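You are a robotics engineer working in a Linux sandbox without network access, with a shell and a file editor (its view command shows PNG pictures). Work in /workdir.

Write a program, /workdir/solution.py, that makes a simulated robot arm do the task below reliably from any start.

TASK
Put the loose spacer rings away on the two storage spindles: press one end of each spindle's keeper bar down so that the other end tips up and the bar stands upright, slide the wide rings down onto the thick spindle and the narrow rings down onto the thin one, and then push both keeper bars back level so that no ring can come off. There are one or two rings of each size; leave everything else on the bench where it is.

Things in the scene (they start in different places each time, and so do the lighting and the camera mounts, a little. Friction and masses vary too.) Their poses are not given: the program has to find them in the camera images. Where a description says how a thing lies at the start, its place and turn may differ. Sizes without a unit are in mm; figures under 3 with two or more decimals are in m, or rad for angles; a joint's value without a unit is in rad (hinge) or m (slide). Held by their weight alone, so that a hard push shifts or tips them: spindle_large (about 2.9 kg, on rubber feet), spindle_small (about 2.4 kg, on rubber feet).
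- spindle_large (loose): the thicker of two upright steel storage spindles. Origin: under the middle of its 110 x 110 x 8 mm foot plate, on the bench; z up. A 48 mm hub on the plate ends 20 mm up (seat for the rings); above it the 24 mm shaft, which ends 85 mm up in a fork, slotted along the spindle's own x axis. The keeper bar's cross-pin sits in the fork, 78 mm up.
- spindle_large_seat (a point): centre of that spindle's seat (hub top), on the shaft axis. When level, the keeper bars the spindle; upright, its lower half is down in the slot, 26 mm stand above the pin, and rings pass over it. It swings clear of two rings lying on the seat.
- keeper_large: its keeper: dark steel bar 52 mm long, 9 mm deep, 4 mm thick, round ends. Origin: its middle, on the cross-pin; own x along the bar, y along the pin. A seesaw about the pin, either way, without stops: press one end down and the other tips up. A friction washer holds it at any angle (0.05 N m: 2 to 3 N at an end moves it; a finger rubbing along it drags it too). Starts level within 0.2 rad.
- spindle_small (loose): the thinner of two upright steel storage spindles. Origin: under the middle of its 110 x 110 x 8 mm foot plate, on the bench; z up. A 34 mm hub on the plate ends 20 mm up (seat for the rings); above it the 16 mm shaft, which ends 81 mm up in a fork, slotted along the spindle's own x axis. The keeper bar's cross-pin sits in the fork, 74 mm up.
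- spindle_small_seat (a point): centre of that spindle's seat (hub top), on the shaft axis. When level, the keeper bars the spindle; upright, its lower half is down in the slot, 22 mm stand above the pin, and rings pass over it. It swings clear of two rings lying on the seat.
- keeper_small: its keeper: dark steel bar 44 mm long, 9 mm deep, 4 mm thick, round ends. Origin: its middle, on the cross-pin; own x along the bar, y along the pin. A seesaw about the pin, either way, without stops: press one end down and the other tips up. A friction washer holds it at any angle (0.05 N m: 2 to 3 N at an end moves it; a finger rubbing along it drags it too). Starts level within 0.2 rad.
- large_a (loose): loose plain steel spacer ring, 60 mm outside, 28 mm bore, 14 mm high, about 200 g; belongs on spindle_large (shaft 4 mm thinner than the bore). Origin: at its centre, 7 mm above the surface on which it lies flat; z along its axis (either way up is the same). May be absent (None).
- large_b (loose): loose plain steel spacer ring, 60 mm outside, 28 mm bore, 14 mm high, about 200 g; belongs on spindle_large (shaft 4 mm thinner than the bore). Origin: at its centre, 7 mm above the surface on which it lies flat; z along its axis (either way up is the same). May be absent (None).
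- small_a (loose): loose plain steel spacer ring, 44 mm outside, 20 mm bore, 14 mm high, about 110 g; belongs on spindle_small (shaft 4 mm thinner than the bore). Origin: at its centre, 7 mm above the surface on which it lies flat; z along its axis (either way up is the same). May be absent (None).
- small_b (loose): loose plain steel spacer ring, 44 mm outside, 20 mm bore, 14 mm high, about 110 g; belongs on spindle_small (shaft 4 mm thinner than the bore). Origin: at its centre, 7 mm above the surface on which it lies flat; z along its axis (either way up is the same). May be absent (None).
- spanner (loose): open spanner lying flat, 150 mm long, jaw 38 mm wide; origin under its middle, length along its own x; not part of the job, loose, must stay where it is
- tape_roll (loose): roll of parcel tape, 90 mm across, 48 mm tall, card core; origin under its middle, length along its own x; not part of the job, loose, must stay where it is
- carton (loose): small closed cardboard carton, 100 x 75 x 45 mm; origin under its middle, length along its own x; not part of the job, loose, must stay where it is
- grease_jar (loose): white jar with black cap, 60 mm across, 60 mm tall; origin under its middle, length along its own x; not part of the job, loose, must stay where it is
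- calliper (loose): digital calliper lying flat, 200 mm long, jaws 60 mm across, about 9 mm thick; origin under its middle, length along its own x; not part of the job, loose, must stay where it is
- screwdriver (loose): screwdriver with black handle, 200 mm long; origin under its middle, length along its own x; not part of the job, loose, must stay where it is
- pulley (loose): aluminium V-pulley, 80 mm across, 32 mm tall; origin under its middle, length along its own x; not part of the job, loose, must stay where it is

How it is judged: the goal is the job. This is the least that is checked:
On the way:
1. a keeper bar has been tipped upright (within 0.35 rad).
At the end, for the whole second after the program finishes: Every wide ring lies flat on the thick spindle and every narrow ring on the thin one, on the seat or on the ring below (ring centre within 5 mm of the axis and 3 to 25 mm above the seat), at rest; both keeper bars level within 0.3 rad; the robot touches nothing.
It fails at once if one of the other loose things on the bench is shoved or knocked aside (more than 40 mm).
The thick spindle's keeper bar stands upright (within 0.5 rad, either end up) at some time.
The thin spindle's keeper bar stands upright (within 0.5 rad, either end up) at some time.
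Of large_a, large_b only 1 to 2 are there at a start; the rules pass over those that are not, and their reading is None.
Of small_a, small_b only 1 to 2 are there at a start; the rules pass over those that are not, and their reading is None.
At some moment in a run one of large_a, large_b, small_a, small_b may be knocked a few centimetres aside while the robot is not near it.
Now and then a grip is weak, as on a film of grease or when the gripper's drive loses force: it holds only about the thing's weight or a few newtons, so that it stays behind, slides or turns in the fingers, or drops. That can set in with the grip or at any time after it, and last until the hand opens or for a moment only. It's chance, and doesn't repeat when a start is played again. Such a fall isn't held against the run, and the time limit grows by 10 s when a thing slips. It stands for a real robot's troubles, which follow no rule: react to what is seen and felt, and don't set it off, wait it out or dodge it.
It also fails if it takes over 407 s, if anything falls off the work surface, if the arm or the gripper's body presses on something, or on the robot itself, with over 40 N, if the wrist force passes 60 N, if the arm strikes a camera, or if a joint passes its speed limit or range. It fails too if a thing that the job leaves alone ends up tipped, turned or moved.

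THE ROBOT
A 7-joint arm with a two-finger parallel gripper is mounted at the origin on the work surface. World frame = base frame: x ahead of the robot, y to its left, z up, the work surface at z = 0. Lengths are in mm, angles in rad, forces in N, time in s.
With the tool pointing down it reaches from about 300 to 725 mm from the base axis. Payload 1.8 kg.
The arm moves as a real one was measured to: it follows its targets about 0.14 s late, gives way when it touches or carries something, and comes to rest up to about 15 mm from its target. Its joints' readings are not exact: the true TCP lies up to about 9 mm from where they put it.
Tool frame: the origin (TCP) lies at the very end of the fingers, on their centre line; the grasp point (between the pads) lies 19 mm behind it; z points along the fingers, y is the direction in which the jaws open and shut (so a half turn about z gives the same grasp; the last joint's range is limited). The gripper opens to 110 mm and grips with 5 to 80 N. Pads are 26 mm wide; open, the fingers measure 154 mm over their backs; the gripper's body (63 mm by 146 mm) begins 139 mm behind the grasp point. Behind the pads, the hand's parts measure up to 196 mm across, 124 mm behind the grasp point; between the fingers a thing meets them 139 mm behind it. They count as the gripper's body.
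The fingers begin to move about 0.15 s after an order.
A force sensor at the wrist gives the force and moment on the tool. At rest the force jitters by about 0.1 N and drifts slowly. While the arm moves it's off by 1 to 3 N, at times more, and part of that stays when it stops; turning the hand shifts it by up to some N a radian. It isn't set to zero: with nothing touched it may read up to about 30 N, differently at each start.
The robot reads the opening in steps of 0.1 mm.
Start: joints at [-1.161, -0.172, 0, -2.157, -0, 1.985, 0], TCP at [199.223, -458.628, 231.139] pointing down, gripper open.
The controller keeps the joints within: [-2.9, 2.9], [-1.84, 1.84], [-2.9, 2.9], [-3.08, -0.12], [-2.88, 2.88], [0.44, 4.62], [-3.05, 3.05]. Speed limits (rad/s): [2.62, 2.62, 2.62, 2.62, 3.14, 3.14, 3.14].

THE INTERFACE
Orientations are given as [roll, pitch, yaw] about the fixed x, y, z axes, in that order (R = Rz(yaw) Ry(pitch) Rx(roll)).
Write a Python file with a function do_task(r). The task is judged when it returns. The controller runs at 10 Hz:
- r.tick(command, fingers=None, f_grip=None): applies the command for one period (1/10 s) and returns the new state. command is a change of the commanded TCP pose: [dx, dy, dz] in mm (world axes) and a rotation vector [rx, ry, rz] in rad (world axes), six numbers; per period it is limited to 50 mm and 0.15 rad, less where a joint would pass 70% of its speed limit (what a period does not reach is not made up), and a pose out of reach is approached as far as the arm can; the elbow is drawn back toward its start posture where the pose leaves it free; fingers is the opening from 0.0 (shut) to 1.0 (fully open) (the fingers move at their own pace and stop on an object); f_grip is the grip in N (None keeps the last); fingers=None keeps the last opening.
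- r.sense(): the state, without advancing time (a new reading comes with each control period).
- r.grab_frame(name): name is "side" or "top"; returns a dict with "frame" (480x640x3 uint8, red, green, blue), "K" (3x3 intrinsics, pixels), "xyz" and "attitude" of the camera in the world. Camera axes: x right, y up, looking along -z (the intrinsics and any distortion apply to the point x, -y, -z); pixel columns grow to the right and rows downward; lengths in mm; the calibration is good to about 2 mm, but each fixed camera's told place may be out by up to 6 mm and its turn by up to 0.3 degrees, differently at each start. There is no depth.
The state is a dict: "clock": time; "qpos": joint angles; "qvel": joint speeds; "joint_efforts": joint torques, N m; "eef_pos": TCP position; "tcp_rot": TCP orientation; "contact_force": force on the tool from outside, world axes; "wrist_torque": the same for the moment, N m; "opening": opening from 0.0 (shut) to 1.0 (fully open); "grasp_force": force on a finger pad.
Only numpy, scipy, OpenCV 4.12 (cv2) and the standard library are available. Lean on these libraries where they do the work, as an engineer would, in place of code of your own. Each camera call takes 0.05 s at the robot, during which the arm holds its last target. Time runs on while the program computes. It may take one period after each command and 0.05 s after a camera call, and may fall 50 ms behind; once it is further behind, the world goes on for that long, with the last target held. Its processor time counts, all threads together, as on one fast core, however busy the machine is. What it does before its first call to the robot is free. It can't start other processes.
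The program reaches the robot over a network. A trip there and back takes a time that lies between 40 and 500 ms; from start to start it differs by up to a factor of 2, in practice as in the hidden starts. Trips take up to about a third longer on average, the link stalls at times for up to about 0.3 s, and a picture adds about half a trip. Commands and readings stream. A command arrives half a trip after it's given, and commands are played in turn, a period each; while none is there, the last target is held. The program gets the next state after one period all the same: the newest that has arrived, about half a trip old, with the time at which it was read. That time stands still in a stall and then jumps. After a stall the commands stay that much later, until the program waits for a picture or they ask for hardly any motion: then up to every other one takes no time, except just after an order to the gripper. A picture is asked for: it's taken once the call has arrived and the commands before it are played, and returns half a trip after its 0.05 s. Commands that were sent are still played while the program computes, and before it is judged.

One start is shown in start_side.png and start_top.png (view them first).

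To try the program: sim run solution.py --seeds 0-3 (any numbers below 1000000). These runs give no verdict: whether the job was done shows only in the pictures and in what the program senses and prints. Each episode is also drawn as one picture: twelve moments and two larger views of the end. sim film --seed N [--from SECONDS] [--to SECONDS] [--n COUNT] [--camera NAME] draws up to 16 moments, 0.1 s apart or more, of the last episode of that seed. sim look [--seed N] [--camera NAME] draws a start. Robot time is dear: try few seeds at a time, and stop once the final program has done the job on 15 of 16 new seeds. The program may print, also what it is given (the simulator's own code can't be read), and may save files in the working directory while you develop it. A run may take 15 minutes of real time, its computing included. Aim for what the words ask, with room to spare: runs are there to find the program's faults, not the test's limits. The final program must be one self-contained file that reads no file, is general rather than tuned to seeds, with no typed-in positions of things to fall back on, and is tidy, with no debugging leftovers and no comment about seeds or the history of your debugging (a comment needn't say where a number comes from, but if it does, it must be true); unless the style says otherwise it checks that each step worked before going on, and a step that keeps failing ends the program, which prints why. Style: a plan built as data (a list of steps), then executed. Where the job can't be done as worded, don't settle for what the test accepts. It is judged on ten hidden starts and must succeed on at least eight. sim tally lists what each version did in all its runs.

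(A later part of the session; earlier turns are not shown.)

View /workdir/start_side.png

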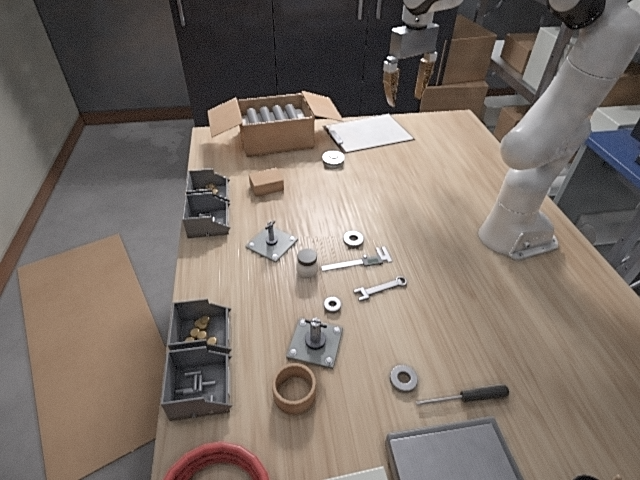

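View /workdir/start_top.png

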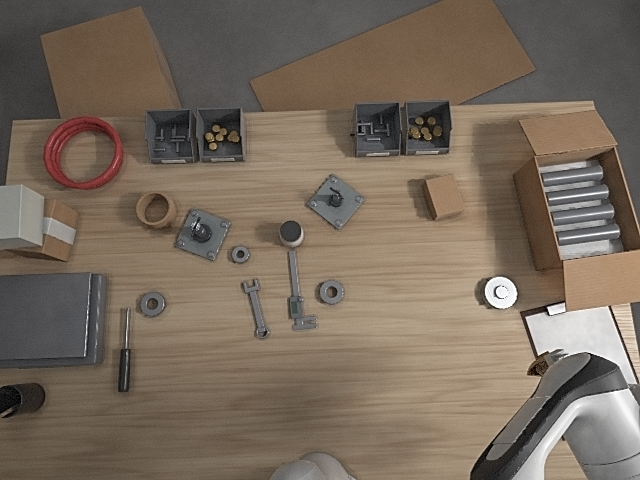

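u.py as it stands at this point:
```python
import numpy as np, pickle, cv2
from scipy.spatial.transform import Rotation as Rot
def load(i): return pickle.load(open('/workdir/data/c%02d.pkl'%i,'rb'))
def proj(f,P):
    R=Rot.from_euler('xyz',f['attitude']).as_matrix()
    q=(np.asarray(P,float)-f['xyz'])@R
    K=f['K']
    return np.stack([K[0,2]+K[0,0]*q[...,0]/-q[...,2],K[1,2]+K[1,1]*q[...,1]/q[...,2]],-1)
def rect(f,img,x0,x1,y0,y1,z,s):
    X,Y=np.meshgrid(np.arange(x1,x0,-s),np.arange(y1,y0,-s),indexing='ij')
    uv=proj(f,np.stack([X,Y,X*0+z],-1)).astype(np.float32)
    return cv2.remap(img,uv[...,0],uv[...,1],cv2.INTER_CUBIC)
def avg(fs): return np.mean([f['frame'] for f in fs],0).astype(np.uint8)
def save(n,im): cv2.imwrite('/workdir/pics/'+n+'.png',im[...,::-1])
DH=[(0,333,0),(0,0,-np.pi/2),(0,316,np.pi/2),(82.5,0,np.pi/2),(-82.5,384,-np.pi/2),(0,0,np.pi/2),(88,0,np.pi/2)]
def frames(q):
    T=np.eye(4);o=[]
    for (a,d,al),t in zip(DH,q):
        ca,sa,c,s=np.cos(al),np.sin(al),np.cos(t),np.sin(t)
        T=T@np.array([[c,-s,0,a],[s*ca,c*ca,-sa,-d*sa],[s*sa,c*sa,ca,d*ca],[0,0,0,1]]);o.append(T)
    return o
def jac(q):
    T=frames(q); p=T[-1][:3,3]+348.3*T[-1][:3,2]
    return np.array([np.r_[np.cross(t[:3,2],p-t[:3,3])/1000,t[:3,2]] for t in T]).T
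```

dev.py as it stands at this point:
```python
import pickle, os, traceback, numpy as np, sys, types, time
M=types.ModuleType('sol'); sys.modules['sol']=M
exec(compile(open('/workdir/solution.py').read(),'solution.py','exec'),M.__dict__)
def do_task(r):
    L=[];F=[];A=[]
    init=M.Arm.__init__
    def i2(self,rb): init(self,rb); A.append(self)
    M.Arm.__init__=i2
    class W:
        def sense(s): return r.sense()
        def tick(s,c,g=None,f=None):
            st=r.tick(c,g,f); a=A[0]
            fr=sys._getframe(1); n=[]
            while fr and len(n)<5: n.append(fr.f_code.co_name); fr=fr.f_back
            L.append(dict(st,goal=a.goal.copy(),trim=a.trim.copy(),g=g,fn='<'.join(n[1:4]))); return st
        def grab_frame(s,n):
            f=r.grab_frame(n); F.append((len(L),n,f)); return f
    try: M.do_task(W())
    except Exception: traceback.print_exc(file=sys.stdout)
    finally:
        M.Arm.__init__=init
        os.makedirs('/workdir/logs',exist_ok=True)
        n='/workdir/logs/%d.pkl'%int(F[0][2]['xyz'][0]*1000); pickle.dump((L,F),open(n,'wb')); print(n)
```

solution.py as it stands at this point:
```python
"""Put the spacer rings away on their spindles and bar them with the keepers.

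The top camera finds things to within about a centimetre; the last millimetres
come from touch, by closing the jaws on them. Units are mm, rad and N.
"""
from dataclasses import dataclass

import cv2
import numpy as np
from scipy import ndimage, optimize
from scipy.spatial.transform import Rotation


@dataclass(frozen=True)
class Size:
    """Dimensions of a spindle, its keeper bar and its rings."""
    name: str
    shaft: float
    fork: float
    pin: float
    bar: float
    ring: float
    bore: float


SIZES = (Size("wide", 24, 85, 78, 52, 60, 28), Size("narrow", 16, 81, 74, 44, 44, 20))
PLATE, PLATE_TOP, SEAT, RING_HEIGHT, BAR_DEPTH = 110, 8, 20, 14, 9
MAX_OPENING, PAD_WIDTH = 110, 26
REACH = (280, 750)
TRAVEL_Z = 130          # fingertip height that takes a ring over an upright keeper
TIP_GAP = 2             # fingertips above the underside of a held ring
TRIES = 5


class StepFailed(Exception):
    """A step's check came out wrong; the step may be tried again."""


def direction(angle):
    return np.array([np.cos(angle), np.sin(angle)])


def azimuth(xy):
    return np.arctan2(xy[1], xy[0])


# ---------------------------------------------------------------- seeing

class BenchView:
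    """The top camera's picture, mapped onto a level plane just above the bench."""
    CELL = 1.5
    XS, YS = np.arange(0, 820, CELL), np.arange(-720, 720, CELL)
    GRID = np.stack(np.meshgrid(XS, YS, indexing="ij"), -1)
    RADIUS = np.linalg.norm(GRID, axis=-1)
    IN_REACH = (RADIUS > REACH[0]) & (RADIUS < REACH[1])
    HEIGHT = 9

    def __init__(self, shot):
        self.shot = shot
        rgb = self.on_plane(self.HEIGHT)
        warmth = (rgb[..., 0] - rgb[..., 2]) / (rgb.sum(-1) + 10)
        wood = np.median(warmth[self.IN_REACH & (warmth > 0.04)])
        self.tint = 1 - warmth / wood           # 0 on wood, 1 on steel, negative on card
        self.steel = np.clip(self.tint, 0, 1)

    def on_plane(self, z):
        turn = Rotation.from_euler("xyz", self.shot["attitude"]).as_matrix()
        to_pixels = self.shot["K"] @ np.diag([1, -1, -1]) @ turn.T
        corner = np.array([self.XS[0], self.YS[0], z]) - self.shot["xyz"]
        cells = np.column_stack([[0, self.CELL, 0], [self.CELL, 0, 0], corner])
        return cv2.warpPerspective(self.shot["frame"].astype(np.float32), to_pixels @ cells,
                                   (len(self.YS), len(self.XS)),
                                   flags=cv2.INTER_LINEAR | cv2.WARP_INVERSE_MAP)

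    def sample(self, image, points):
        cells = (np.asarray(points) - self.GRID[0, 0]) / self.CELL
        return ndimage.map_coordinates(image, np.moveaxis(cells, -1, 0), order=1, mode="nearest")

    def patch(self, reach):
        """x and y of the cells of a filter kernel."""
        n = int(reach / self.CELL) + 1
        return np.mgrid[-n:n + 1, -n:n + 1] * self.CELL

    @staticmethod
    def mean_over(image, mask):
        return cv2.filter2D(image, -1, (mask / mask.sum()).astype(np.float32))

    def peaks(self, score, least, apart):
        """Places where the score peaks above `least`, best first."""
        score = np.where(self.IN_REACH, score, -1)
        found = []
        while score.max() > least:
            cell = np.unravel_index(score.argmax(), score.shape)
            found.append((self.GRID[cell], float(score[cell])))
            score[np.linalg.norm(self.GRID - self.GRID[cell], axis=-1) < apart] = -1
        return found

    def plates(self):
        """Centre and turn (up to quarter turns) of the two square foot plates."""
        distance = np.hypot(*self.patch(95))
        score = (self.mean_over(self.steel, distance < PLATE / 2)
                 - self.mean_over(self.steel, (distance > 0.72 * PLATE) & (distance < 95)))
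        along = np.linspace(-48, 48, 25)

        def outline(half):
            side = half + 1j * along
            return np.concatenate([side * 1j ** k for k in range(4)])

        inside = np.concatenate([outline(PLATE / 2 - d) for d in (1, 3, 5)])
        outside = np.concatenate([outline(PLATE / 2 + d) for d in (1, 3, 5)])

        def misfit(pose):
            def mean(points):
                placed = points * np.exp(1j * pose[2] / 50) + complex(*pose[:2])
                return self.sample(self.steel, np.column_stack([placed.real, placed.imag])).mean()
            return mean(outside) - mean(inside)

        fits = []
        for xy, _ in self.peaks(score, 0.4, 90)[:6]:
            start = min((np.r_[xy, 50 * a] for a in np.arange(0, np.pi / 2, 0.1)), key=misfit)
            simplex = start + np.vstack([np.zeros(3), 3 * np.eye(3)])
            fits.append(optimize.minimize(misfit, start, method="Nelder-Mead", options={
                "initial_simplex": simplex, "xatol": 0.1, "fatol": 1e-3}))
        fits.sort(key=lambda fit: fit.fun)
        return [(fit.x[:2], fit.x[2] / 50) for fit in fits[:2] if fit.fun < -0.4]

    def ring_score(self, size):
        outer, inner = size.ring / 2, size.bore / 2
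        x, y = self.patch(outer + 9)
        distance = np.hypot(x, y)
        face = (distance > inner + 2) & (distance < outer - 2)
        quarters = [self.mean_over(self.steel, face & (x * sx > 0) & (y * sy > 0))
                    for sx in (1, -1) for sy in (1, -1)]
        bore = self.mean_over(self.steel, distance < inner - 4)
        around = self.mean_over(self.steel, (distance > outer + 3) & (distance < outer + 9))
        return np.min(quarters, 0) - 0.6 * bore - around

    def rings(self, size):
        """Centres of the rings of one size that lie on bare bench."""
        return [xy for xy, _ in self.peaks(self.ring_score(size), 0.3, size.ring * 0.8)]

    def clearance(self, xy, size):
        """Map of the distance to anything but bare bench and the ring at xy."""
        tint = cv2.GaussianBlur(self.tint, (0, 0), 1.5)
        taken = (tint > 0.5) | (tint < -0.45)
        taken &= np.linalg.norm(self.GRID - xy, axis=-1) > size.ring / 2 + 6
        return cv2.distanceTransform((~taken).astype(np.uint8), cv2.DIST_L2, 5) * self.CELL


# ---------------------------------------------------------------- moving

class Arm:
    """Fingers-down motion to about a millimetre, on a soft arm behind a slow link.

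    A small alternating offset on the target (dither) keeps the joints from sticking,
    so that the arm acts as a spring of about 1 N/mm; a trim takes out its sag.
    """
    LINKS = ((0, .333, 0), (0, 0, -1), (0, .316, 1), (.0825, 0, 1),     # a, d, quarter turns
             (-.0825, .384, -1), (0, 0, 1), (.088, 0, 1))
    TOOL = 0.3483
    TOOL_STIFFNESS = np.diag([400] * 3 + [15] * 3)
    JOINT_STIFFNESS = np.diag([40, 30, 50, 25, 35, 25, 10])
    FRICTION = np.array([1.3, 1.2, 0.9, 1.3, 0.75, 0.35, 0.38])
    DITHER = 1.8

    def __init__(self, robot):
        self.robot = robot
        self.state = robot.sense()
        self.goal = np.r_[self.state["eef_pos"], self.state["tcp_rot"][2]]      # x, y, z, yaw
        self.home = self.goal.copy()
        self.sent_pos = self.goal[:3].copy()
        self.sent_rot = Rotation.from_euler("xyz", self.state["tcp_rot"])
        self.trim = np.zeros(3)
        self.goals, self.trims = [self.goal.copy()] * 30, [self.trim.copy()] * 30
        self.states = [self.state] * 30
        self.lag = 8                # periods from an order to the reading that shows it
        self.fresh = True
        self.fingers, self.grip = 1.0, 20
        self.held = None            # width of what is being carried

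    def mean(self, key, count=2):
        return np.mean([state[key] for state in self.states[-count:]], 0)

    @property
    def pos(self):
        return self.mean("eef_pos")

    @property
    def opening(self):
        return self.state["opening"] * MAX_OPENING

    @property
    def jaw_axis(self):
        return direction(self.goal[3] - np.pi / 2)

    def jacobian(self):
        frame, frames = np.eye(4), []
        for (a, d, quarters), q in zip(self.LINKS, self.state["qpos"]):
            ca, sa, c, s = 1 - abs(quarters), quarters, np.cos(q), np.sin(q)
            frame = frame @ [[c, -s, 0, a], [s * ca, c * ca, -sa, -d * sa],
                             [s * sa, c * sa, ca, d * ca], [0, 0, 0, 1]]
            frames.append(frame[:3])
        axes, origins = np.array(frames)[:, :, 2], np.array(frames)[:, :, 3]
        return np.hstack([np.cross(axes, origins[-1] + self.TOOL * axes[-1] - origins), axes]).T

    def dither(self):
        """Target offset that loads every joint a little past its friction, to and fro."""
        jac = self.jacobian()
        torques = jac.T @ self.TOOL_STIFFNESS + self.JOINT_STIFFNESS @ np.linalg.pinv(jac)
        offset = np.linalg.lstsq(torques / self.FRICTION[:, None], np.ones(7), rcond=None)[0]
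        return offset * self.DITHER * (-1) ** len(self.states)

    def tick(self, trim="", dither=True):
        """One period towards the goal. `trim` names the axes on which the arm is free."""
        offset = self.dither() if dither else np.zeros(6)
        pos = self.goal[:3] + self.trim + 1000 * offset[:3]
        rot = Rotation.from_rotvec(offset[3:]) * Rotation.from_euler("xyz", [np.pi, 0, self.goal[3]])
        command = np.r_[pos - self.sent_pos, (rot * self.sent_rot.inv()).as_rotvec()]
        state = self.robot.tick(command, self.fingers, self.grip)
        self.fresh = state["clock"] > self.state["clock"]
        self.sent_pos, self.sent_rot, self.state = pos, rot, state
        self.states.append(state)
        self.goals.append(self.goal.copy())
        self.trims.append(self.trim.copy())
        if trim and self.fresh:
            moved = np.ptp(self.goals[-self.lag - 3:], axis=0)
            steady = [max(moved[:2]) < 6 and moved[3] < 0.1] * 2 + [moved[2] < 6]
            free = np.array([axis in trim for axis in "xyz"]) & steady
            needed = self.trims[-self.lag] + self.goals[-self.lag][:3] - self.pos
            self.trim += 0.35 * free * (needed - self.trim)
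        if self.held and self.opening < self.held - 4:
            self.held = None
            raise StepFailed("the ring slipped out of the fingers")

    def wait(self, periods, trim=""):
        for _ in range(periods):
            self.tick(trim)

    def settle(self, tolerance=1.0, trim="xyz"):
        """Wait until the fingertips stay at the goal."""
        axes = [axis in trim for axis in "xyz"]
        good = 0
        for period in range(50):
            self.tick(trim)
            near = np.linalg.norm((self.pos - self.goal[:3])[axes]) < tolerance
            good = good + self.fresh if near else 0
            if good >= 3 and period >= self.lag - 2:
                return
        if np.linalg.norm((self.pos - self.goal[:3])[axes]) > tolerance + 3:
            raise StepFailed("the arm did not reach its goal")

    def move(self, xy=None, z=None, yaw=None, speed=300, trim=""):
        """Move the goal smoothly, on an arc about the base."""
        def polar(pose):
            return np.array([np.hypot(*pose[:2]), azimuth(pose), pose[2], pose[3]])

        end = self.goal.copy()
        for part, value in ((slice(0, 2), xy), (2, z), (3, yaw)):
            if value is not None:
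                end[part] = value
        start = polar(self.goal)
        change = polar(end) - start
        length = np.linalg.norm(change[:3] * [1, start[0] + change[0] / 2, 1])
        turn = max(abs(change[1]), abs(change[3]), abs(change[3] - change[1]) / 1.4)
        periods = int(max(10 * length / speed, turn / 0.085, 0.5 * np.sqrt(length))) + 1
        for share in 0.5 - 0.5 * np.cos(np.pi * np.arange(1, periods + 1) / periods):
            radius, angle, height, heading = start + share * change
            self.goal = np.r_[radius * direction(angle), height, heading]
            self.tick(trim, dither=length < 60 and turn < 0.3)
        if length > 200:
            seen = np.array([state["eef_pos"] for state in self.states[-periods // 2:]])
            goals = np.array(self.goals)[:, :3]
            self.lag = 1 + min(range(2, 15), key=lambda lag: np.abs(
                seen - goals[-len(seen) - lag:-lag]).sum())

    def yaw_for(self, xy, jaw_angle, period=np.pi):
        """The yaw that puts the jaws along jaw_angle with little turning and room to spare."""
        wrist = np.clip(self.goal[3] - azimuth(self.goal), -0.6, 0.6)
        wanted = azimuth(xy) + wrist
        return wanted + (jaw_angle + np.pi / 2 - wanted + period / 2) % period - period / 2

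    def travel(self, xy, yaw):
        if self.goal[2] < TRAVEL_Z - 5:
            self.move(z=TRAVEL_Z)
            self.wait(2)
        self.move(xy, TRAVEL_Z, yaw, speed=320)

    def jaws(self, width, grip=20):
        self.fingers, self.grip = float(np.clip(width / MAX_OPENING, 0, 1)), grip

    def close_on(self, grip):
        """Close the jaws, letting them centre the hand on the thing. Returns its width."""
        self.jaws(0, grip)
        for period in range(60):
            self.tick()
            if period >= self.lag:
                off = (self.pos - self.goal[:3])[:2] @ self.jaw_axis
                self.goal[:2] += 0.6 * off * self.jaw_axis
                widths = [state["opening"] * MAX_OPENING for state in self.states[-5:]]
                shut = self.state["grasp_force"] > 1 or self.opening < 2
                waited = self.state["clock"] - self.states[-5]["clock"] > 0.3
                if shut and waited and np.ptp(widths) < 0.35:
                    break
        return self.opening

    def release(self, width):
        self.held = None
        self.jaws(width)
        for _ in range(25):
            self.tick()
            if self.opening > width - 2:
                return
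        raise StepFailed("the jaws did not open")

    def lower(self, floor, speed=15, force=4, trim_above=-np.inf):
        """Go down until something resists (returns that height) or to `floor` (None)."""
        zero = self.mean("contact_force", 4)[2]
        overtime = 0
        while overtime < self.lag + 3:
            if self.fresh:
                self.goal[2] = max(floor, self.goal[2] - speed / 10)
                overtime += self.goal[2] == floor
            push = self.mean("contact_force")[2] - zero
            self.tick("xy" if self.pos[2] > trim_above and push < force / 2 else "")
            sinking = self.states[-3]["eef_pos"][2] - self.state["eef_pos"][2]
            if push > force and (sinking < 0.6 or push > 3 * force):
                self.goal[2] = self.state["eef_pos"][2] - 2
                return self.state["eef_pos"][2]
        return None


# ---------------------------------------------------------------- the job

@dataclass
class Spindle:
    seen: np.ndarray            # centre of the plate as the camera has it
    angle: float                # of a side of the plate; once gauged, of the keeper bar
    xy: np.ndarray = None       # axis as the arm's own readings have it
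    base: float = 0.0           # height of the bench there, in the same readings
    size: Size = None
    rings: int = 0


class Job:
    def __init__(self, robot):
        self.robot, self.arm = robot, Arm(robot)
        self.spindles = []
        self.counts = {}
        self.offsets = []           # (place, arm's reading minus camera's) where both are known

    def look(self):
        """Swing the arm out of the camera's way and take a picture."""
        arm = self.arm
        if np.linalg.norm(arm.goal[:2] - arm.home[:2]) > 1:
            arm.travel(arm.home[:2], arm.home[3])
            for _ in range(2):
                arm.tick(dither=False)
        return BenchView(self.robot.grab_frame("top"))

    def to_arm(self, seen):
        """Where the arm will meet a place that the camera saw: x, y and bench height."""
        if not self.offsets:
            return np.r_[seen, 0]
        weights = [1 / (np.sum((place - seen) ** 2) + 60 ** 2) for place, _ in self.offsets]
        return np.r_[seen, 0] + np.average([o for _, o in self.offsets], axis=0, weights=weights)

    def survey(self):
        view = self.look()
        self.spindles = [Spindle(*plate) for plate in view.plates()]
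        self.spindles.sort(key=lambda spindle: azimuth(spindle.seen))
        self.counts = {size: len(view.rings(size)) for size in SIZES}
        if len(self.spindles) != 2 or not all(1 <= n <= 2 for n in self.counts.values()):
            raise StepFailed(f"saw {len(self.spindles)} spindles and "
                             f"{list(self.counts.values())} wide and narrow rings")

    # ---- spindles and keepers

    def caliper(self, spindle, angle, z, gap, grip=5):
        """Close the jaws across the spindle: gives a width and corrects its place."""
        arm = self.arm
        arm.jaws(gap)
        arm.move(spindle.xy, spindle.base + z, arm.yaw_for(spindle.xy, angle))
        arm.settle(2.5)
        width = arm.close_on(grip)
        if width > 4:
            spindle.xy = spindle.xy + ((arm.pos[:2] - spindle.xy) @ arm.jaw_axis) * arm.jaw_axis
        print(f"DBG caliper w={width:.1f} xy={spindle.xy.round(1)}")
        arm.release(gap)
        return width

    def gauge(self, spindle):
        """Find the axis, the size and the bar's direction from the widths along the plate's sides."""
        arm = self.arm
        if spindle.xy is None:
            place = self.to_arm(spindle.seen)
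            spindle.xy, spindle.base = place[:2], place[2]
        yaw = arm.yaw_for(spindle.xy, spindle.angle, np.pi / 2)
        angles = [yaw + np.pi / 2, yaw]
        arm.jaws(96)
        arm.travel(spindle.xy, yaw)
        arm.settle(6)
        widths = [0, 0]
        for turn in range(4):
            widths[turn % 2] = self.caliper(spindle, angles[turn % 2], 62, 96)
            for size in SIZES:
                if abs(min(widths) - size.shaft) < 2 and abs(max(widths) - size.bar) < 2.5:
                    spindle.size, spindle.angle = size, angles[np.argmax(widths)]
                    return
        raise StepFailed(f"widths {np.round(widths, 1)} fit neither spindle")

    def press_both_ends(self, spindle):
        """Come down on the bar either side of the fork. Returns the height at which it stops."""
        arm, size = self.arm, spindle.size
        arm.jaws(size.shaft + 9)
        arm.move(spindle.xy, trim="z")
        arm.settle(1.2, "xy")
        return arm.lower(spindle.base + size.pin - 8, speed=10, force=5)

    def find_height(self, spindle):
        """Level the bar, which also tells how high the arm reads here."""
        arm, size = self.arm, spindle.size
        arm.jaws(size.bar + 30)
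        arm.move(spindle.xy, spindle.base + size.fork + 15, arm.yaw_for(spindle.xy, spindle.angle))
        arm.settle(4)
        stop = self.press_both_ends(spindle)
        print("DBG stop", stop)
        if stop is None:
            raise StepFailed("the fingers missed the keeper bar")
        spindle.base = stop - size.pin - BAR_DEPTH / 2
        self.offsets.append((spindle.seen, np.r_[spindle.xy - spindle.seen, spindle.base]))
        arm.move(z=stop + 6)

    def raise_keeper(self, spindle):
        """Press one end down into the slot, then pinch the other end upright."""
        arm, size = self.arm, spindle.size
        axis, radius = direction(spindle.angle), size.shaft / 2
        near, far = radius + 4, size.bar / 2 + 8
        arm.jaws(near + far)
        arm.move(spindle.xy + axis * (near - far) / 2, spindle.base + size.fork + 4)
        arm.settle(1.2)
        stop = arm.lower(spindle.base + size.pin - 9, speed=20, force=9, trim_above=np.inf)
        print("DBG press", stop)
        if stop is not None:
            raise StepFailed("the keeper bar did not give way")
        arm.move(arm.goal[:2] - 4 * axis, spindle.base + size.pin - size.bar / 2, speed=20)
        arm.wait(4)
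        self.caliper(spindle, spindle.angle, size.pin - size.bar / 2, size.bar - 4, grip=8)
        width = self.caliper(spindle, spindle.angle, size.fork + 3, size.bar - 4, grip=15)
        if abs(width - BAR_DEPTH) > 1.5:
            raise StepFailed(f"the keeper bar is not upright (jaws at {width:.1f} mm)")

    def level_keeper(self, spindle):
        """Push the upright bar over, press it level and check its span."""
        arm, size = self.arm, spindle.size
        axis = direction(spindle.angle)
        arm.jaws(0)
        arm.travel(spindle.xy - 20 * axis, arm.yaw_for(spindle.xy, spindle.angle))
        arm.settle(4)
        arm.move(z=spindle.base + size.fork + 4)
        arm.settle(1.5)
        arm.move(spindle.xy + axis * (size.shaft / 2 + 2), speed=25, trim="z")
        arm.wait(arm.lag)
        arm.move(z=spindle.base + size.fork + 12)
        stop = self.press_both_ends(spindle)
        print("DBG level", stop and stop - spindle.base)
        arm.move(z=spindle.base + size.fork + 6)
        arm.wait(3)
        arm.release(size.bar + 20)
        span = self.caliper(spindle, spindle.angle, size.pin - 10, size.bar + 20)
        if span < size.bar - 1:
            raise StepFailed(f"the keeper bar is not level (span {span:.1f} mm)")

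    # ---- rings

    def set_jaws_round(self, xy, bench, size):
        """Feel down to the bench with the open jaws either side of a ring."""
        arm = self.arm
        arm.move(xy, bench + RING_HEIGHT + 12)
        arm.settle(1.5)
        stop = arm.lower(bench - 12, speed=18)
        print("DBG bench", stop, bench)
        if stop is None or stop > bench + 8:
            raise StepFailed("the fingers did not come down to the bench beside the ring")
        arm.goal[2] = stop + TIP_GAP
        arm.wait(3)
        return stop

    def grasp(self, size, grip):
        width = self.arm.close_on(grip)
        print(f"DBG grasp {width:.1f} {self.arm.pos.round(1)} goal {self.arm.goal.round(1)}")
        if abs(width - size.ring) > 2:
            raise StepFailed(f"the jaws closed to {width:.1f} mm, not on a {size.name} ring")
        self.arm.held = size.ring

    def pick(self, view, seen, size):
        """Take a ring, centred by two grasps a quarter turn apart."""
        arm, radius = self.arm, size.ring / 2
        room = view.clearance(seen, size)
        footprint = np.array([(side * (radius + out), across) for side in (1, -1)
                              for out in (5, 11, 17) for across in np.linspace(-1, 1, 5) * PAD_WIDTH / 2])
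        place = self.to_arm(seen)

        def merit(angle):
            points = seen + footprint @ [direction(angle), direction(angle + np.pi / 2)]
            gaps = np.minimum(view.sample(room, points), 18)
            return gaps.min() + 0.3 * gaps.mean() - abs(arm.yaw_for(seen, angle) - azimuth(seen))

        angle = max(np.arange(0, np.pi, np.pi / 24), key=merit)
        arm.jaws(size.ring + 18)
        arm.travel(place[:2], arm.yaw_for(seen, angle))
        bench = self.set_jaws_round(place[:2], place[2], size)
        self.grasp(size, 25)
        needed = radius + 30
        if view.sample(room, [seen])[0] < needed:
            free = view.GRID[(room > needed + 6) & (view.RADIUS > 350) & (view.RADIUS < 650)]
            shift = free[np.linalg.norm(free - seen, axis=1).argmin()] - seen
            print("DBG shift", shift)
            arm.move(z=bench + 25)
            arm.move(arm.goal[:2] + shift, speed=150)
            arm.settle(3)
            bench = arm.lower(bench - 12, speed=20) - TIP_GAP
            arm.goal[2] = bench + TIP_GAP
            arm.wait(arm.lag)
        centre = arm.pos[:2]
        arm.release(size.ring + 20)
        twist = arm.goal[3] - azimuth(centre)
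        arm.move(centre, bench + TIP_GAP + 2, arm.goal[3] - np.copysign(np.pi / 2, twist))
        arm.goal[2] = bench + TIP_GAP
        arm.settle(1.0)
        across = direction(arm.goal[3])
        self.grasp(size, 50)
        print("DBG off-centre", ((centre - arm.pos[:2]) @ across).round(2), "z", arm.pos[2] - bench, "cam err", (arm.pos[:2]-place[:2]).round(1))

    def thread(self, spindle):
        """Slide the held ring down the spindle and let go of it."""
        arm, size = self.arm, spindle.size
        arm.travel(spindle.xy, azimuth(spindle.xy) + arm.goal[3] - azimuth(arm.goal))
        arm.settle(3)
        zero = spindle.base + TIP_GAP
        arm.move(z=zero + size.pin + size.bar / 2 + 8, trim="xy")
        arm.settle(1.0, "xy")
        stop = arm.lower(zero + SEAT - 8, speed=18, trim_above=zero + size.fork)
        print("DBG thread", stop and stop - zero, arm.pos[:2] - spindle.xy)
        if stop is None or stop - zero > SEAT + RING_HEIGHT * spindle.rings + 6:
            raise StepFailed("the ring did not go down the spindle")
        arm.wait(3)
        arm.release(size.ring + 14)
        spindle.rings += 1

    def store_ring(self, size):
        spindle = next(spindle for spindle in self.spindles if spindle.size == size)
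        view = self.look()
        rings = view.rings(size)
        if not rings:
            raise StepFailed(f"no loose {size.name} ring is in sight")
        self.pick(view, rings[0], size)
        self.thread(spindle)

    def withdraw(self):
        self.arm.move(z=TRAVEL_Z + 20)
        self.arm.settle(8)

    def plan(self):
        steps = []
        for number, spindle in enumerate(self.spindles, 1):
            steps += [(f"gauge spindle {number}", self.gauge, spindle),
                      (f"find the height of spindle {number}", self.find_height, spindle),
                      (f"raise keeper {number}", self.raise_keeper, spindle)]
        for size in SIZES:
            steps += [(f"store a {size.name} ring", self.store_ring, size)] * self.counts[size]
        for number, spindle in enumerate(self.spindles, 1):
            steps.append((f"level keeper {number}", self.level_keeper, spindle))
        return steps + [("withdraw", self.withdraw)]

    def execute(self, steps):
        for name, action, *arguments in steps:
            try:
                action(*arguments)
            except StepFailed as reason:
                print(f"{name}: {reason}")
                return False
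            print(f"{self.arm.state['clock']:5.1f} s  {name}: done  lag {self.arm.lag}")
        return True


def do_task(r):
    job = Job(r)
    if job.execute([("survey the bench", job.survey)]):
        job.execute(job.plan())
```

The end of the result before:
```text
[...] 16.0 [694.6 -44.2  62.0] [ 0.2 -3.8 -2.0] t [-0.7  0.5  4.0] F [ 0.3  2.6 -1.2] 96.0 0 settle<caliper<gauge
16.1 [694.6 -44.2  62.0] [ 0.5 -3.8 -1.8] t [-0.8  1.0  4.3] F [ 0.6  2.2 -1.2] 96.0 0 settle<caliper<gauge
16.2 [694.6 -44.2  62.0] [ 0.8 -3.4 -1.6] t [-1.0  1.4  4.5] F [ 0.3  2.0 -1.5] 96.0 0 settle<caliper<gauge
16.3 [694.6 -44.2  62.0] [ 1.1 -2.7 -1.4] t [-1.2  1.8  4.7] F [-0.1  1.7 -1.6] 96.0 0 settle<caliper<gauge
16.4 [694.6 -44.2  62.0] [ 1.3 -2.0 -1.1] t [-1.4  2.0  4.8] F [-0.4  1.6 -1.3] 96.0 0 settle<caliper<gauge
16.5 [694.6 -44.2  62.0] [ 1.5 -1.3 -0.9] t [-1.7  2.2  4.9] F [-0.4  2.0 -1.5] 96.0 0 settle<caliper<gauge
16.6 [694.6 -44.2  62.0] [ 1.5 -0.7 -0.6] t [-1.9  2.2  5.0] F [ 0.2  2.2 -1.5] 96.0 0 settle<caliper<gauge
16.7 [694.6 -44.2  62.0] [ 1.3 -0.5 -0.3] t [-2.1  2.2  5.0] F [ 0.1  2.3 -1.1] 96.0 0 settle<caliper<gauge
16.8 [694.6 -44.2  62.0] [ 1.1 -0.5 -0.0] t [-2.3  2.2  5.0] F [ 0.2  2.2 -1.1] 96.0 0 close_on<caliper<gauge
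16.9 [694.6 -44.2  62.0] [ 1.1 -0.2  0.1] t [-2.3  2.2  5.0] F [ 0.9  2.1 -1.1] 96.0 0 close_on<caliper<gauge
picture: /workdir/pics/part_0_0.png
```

```bash
cd /workdir; python3 -c "
from u import *
L,F=pickle.load(open('logs/308390.pkl','rb'))
np.set_printoptions(precision=2,suppress=True,linewidth=220,floatmode='fixed')
for i,s in enumerate(L):
  if 9.7<s['clock']<11.5 or 14.4<s['clock']<17: print('%.2f'%s['clock'],(s['qpos']-L[i-1]['qpos'])*1000,s['joint_efforts'],(s['eef_pos']-s['goal'][:3]),np.array([(s['tcp_rot'][0]%6.2832-3.1416),s['tcp_rot'][1]])*100)
print(L[110]['qpos'])
"
```

View /workdir/pics/part_0_0.png

```text
9.78 [  8.73  -0.00 -10.53  -0.00   6.59  -0.00  83.47] [  0.53 -50.62  -2.15  24.18   1.49   2.46   0.29] [ 1.48 -0.04  2.43] [-0.63 -0.33]
9.89 [ 11.43  -0.00 -13.85  -0.01   8.58   0.00 119.19] [  0.50 -50.44  -2.43  24.07   1.49   2.42   0.31] [ 1.76 -0.11  2.94] [-0.57 -0.51]
10.00 [ 7.90  0.01 -9.61  0.01  5.88  0.00 95.89] [  0.48 -50.31  -2.62  24.02   1.50   2.39   0.31] [ 1.97 -0.21  3.34] [-0.50 -0.65]
10.08 [ 4.14 -0.00 -5.05  0.00  2.98 -0.00 62.10] [  0.46 -50.27  -2.72  23.98   1.50   2.38   0.31] [ 2.09 -0.28  3.56] [-0.45 -0.73]
10.19 [ 2.65 -0.00 -3.28 -0.01  1.74  0.00 63.36] [  0.44 -50.26  -2.80  23.98   1.51   2.38   0.31] [ 2.15 -0.41  3.70] [-0.41 -0.80]
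10.30 [ 0.17  0.01 -0.26 -0.00  0.09 -0.00 41.80] [  0.26 -50.29  -2.66  23.99   1.42   2.39   0.32] [ 2.15 -0.46  3.71] [-0.38 -0.82]
10.39 [ 0.00 -0.06 -0.37 -0.30 -0.01  0.00 13.75] [ -1.42 -52.80  -3.49  23.18   1.06   2.64   0.28] [ 2.01 -0.73  3.63] [-0.40 -0.82]
10.47 [-0.01 -0.76 -1.33 -2.20  0.01 -0.00  2.44] [  0.48 -50.13  -1.47  24.67   1.32   2.49   0.53] [ 1.09 -1.69  3.22] [-0.53 -0.76]
10.60 [ 0.02  3.10  2.22  1.02 -0.00 -0.03 19.78] [ -2.02 -53.13  -3.12  23.85   0.64   2.86  -0.10] [ 0.82 -0.11  1.44] [-0.61 -0.56]
10.68 [-0.14 -0.49  0.08 -2.27  0.00  0.19  0.35] [  0.04 -49.80  -0.95  25.00   1.02   2.60   0.50] [-0.10 -0.15  0.76] [-0.72 -0.44]
10.81 [ 0.00  2.38  2.91  0.91 -0.00  0.25  9.61] [ -3.07 -53.53  -3.10  23.32   0.17   2.95  -0.39] [-0.12  1.92 -0.58] [-0.72 -0.25]
10.86 [-0.10 -0.87  0.13 -2.00  0.01  0.70 -0.22] [ -1.48 -51.62  -1.56  24.29   0.45   2.82   0.09] [-0.63  1.93 -0.83] [-0.74 -0.21]
11.00 [-0.33  1.48  3.17  0.68 -0.01  0.12  6.51] [ -3.41 -53.20  -2.89  23.42  -0.07   2.91  -0.33] [-0.59  3.99 -1.68] [-0.69 -0.04]
11.09 [-2.45 -1.10  2.71 -1.74 -0.00  0.99 -0.56] [ -0.67 -49.69  -0.68  25.26   0.37   2.64   0.47] [-0.83  4.24 -1.73] [-0.57  0.05]
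11.20 [-3.18  1.22  5.10  1.15 -0.11  0.05  4.59] [ -3.49 -53.37  -2.81  23.59  -0.34   2.89  -0.40] [-0.58  5.71 -2.27] [-0.42  0.26]
11.29 [-4.71 -0.96  3.77 -0.67 -1.49  0.59 -1.05] [ -0.52 -49.81  -0.46  25.34   0.13   2.59   0.41] [-0.57  4.83 -2.01] [-0.31  0.28]
11.38 [-3.45  1.44  3.99  1.90 -0.06  0.03  3.18] [ -2.36 -52.13  -1.83  24.45  -0.27   2.78  -0.08] [-0.05  5.32 -2.30] [-0.15  0.40]
11.46 [-4.19 -1.08  3.82 -0.88 -3.94  0.44 -1.11] [ -1.54 -51.86  -1.10  24.39  -0.09   2.74  -0.05] [-0.20  4.24 -2.06] [-0.21  0.30]
14.47 [ -7.19   0.00   8.72   0.00  -5.48   0.00 -76.46] [ -1.63 -50.33   3.25  24.20  -0.14   2.50  -0.29] [0.71 4.74 0.07] [ 0.17 -0.16]
14.60 [  -9.19   -0.01   11.18   -0.01   -6.92   -0.00 -111.97] [ -1.61 -50.18   3.50  24.13  -0.14   2.48  -0.31] [0.96 4.80 0.51] [ 0.14 -0.27]
14.69 [ -4.31  -0.00   5.28   0.00  -3.15   0.01 -67.70] [ -1.59 -50.13   3.60  24.12  -0.14   2.48  -0.31] [1.09 4.88 0.73] [ 0.11 -0.33]
14.79 [ -2.17   0.00   2.72   0.00  -1.42  -0.01 -57.84] [ -1.58 -50.14   3.67  24.12  -0.14   2.49  -0.31] [1.16 5.01 0.85] [ 0.10 -0.37]
14.89 [ -0.12  -0.00   0.19   0.00  -0.05   0.00 -39.45] [ -1.41 -50.17   3.53  24.14  -0.05   2.50  -0.32] [1.17 5.05 0.86] [ 0.09 -0.38]
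14.97 [ -0.08   0.01   0.01  -0.08  -0.01  -0.00 -21.59] [ -2.26 -52.08   2.67  23.42  -0.16   2.73  -0.39] [1.13 5.00 0.82] [ 0.09 -0.38]
15.08 [ -1.22  -0.64  -0.10  -2.01  -0.30   0.03 -19.30] [ -0.11 -49.57   3.52  25.08   0.50   2.52  -0.07] [0.27 4.10 0.35] [ 0.14 -0.26]
15.19 [ 0.21  2.86 -0.14  2.08 -0.00 -0.37 -0.56] [ -1.15 -52.61   2.55  24.17   0.15   2.92  -0.52] [ 0.39  4.16 -0.72] [ 0.24 -0.19]
15.29 [-0.01 -0.70 -1.30 -2.01  0.01  0.38 -7.19] [  0.64 -49.36   3.14  25.46   0.98   2.53   0.18] [-0.34  3.29 -1.17] [ 0.25 -0.07]
15.40 [ 0.15  2.02 -0.35  1.85 -0.00 -0.14 -0.32] [ -1.26 -53.06   1.68  23.71   0.39   2.95  -0.51] [-0.05  3.12 -1.76] [ 0.28 -0.04]
15.49 [-0.00 -1.07 -2.77 -1.64  0.01  0.61 -5.58] [  0.99 -49.59   2.93  25.41   1.32   2.55   0.18] [-0.52  1.16 -1.84] [0.18 0.08]
15.60 [ 0.58  1.55 -2.86  1.71  0.03 -0.11 -0.40] [ -0.50 -53.23   1.81  23.67   0.72   2.93  -0.52] [-0.30 -0.54 -2.27] [0.09 0.18]
15.69 [ 0.12 -1.06 -3.18 -1.12  0.04  0.57 -5.46] [  1.71 -49.79   3.10  25.43   1.64   2.52   0.22] [-0.56 -2.75 -2.12] [-0.06  0.29]
15.78 [ 2.59  1.60 -3.66  2.45  2.05 -0.20  0.35] [  0.46 -52.09   2.37  24.54   1.21   2.75  -0.28] [ 0.03 -3.20 -2.28] [-0.10  0.27]
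15.87 [ 2.12 -1.17 -3.24 -1.08  0.00  0.33 -4.64] [  0.99 -51.52   2.48  24.85   1.48   2.69  -0.08] [-0.18 -4.07 -2.06] [-0.25  0.39]
16.00 [ 5.94  1.42 -6.24  2.88  4.46 -0.32  0.21] [ -0.47 -53.72   1.56  23.79   1.01   2.87  -0.50] [ 0.63 -3.51 -2.00] [-0.26  0.32]
16.08 [ 2.34 -1.32 -3.02 -0.99  0.20  0.08 -3.54] [  1.26 -50.39   2.45  25.01   1.69   2.45   0.18] [ 0.45 -4.04 -1.63] [-0.40  0.42]
16.19 [ 5.39  1.30 -5.02  2.55  5.02 -0.49  0.68] [ -0.19 -53.27   1.60  23.99   1.10   2.76  -0.41] [ 1.14 -2.82 -1.60] [-0.31  0.28]
16.31 [ 3.84 -1.35 -3.94 -0.72  1.50 -0.10 -2.83] [  1.80 -49.33   2.66  25.88   1.73   2.32   0.47] [ 1.07 -2.67 -1.12] [-0.41  0.34]
16.39 [ 4.48  0.96 -3.55  1.87  3.62 -0.53  0.97] [ -0.34 -53.44   1.33  24.01   1.09   2.76  -0.39] [ 1.55 -1.32 -1.10] [-0.33  0.25]
16.50 [ 3.26 -1.65 -3.34 -1.19  0.84 -0.03 -2.54] [  1.47 -49.88   2.30  25.63   1.72   2.40   0.42] [ 1.35 -1.28 -0.60] [-0.44  0.32]
16.60 [ 4.57  0.89 -3.94  1.67  3.91 -0.54  1.12] [ -0.58 -53.92   1.00  23.60   0.99   2.78  -0.47] [ 1.73 -0.07 -0.63] [-0.36  0.25]
16.70 [ 1.52 -3.27 -2.68 -3.57  0.13  0.17 -4.38] [  1.34 -50.57   2.09  25.02   1.68   2.47   0.26] [ 0.85 -0.87 -0.04] [-0.45  0.38]
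16.77 [ 2.51  1.15 -2.65  2.19  4.27 -0.52  1.52] [  0.65 -51.34   1.70  24.79   1.39   2.53   0.08] [ 1.41 -0.07  0.03] [-0.32  0.20]
16.90 [ 3.00 -1.78 -3.37 -2.04  0.19  0.11 -2.47] [  1.21 -50.62   1.88  24.95   1.66   2.48   0.24] [ 0.88 -0.36  0.26] [-0.42  0.35]
[ 0.01  0.58 -0.08 -1.57  0.05  2.15  0.76]
```

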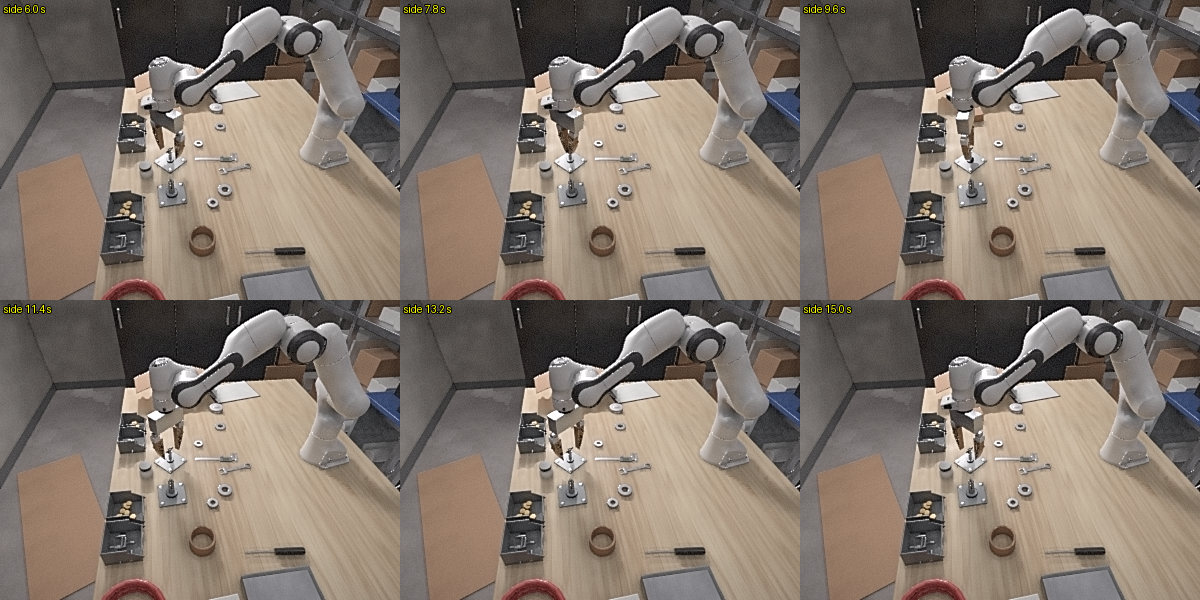

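```bash
cd /workdir; python3 - <<'E'
s=open('solution.py').read()
s=s.replace("""    FRICTION = np.array([1.3, 1.2, 0.9, 1.3, 0.75, 0.35, 0.38])
    DITHER = 1.8
""","""    FRICTION = np.array([1.3, 1.2, 0.9, 1.3, 0.75, 0.35, 0.38])
    DITHER = np.array([2.5, 1.8, 2.5, 1.8, 2.5, 1.8, 1.5])      # in units of each joint's friction
""").replace("np.ones(7), rcond=None)[0]\n        return offset * self.DITHER *","self.DITHER, rcond=None)[0]\n        return offset *")
s=s.replace("needed = self.trims[-self.lag] + self.goals[-self.lag][:3] - self.pos\n            self.trim += 0.35","needed = self.trims[-self.lag - 1] + self.goals[-self.lag][:3] - self.pos\n            self.trim += 0.3")
open('solution.py','w').write(s)
d=open('dev.py').read()
d=d.replace("def do_task(r):","""def task(r):
    j=M.Job(r); j.survey(); a=j.arm
    for sp in j.spindles:
        sp.xy=sp.seen.copy(); a.jaws(90); a.travel(sp.xy,a.yaw_for(sp.xy,sp.angle)); a.settle(4)
        for ang in (sp.angle,sp.angle+np.pi/2):
            for z in (70,60,35):
                print(ang,z,end=' '); w=j.caliper(sp,ang,z,80)
                if w>35: break
    v=j.look(); 
    xy=v.rings(M.SIZES[0])[0]; a.jaws(85); a.travel(xy,a.yaw_for(xy,0.0)); b=j.set_jaws_round(xy,0,M.SIZES[0])
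    for g in (5,20,50): print(g,a.close_on(g))
    a.release(80); a.move(z=100)
    for g in (5,20,50): print(g,a.close_on(g))
def do_task(r):""").replace("M.do_task(W())","task(W())")
open('exp3.py','w').write(d)
E
sim run exp3.py --seeds 0-0
```

```text
seed 0: ran (64.29 s, 1.31 s of it while the program computed)
  peaks (forces smoothed over 0.04 s; joint_speed as a share of its limit): {'wrist_N': 12.44, 'joint_speed': 0.39}
  printed:
    0.7178567946628097 70 DBG caliper w=40.2 xy=[694.5 -44.6]
    2.288653121457706 70 DBG caliper w=10.0 xy=[694.3 -44.4]
    2.288653121457706 60 DBG caliper w=10.4 xy=[694.3 -44.4]
    2.288653121457706 35 DBG caliper w=14.0 xy=[694.4 -44.6]
    0.050463818287654956 70 DBG caliper w=16.1 xy=[698.8 148.1]
    0.050463818287654956 60 DBG caliper w=16.4 xy=[698.9 148.1]
    0.050463818287654956 35 DBG caliper w=22.3 xy=[699.2 148.1]
    1.6212601450825515 70 DBG caliper w=47.8 xy=[699.  151.4]
    DBG bench 4.148726523013832 0
    5 57.160180995475116
    20 55.19710407239819
    50 53.46497737556561
    5 0.4619004524886878
    20 0.4619004524886878
    50 0.4619004524886878
    /workdir/logs/308390.pkl
seed 0 drawn, picture: /workdir/pics/film_16_0.png
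1 run
```

```bash
cd /workdir; python3 - <<'E'
s=open('solution.py').read()
def R(a,b):
    global s
    assert a in s,a
    s=s.replace(a,b)
R("if abs(min(widths) - size.shaft) < 2 and abs(max(widths) - size.bar) < 2.5:","if 0.55 < min(widths) / size.shaft < 1 and abs(max(widths) + PAD_GIVE - size.bar) < 2.5:")
R("spindle.size, spindle.angle = size, angles[np.argmax(widths)]","spindle.size, spindle.span = size, max(widths)\n                    spindle.angle = angles[np.argmax(widths)]")
R("    rings: int = 0\n","    span: float = None          # what the jaws read across the level bar\n    rings: int = 0\n")
R("REACH =","PAD_GIVE = 4            # the soft pads make a light grip read about this much too narrow\nREACH =")
R("size.bar - 4, grip=15)\n        if abs(width - BAR_DEPTH) > 1.5:","size.bar - 4, grip=10)\n        if not 2 < width < BAR_DEPTH:")
R("if span < size.bar - 1:","if span < spindle.span - 0.8:")
R("if abs(width - size.ring) > 2:","if not size.ring - 9 < width < size.ring:")
R("self.arm.held = size.ring","self.arm.held = width")
R("if width > 4:","if width > 2:")
open('solution.py','w').write(s)
E
sim run dev.py --seeds 0-0
```

```text
seed 0: stopped at 0.00 s: the program stopped with an error, or used up its computing time (0.0 s)
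  peaks (forces smoothed over 0.04 s; joint_speed as a share of its limit): {'wrist_N': 0.0, 'joint_speed': 0.0}
  printed:
    Traceback (most recent call last):
      File "/workdir/dev.py", line 3, in <module>
        exec(compile(open('/workdir/solution.py').read(),'solution.py','exec'),M.__dict__)
             ~~~~~~~^^^^^^^^^^^^^^^^^^^^^^^^^^^^^^^^^^^^^^^^^^^^^^^^^^^^^^^^^^
      File "solution.py", line 58
        HEIGHT = 9
    IndentationError: unexpected indent
1 run
```

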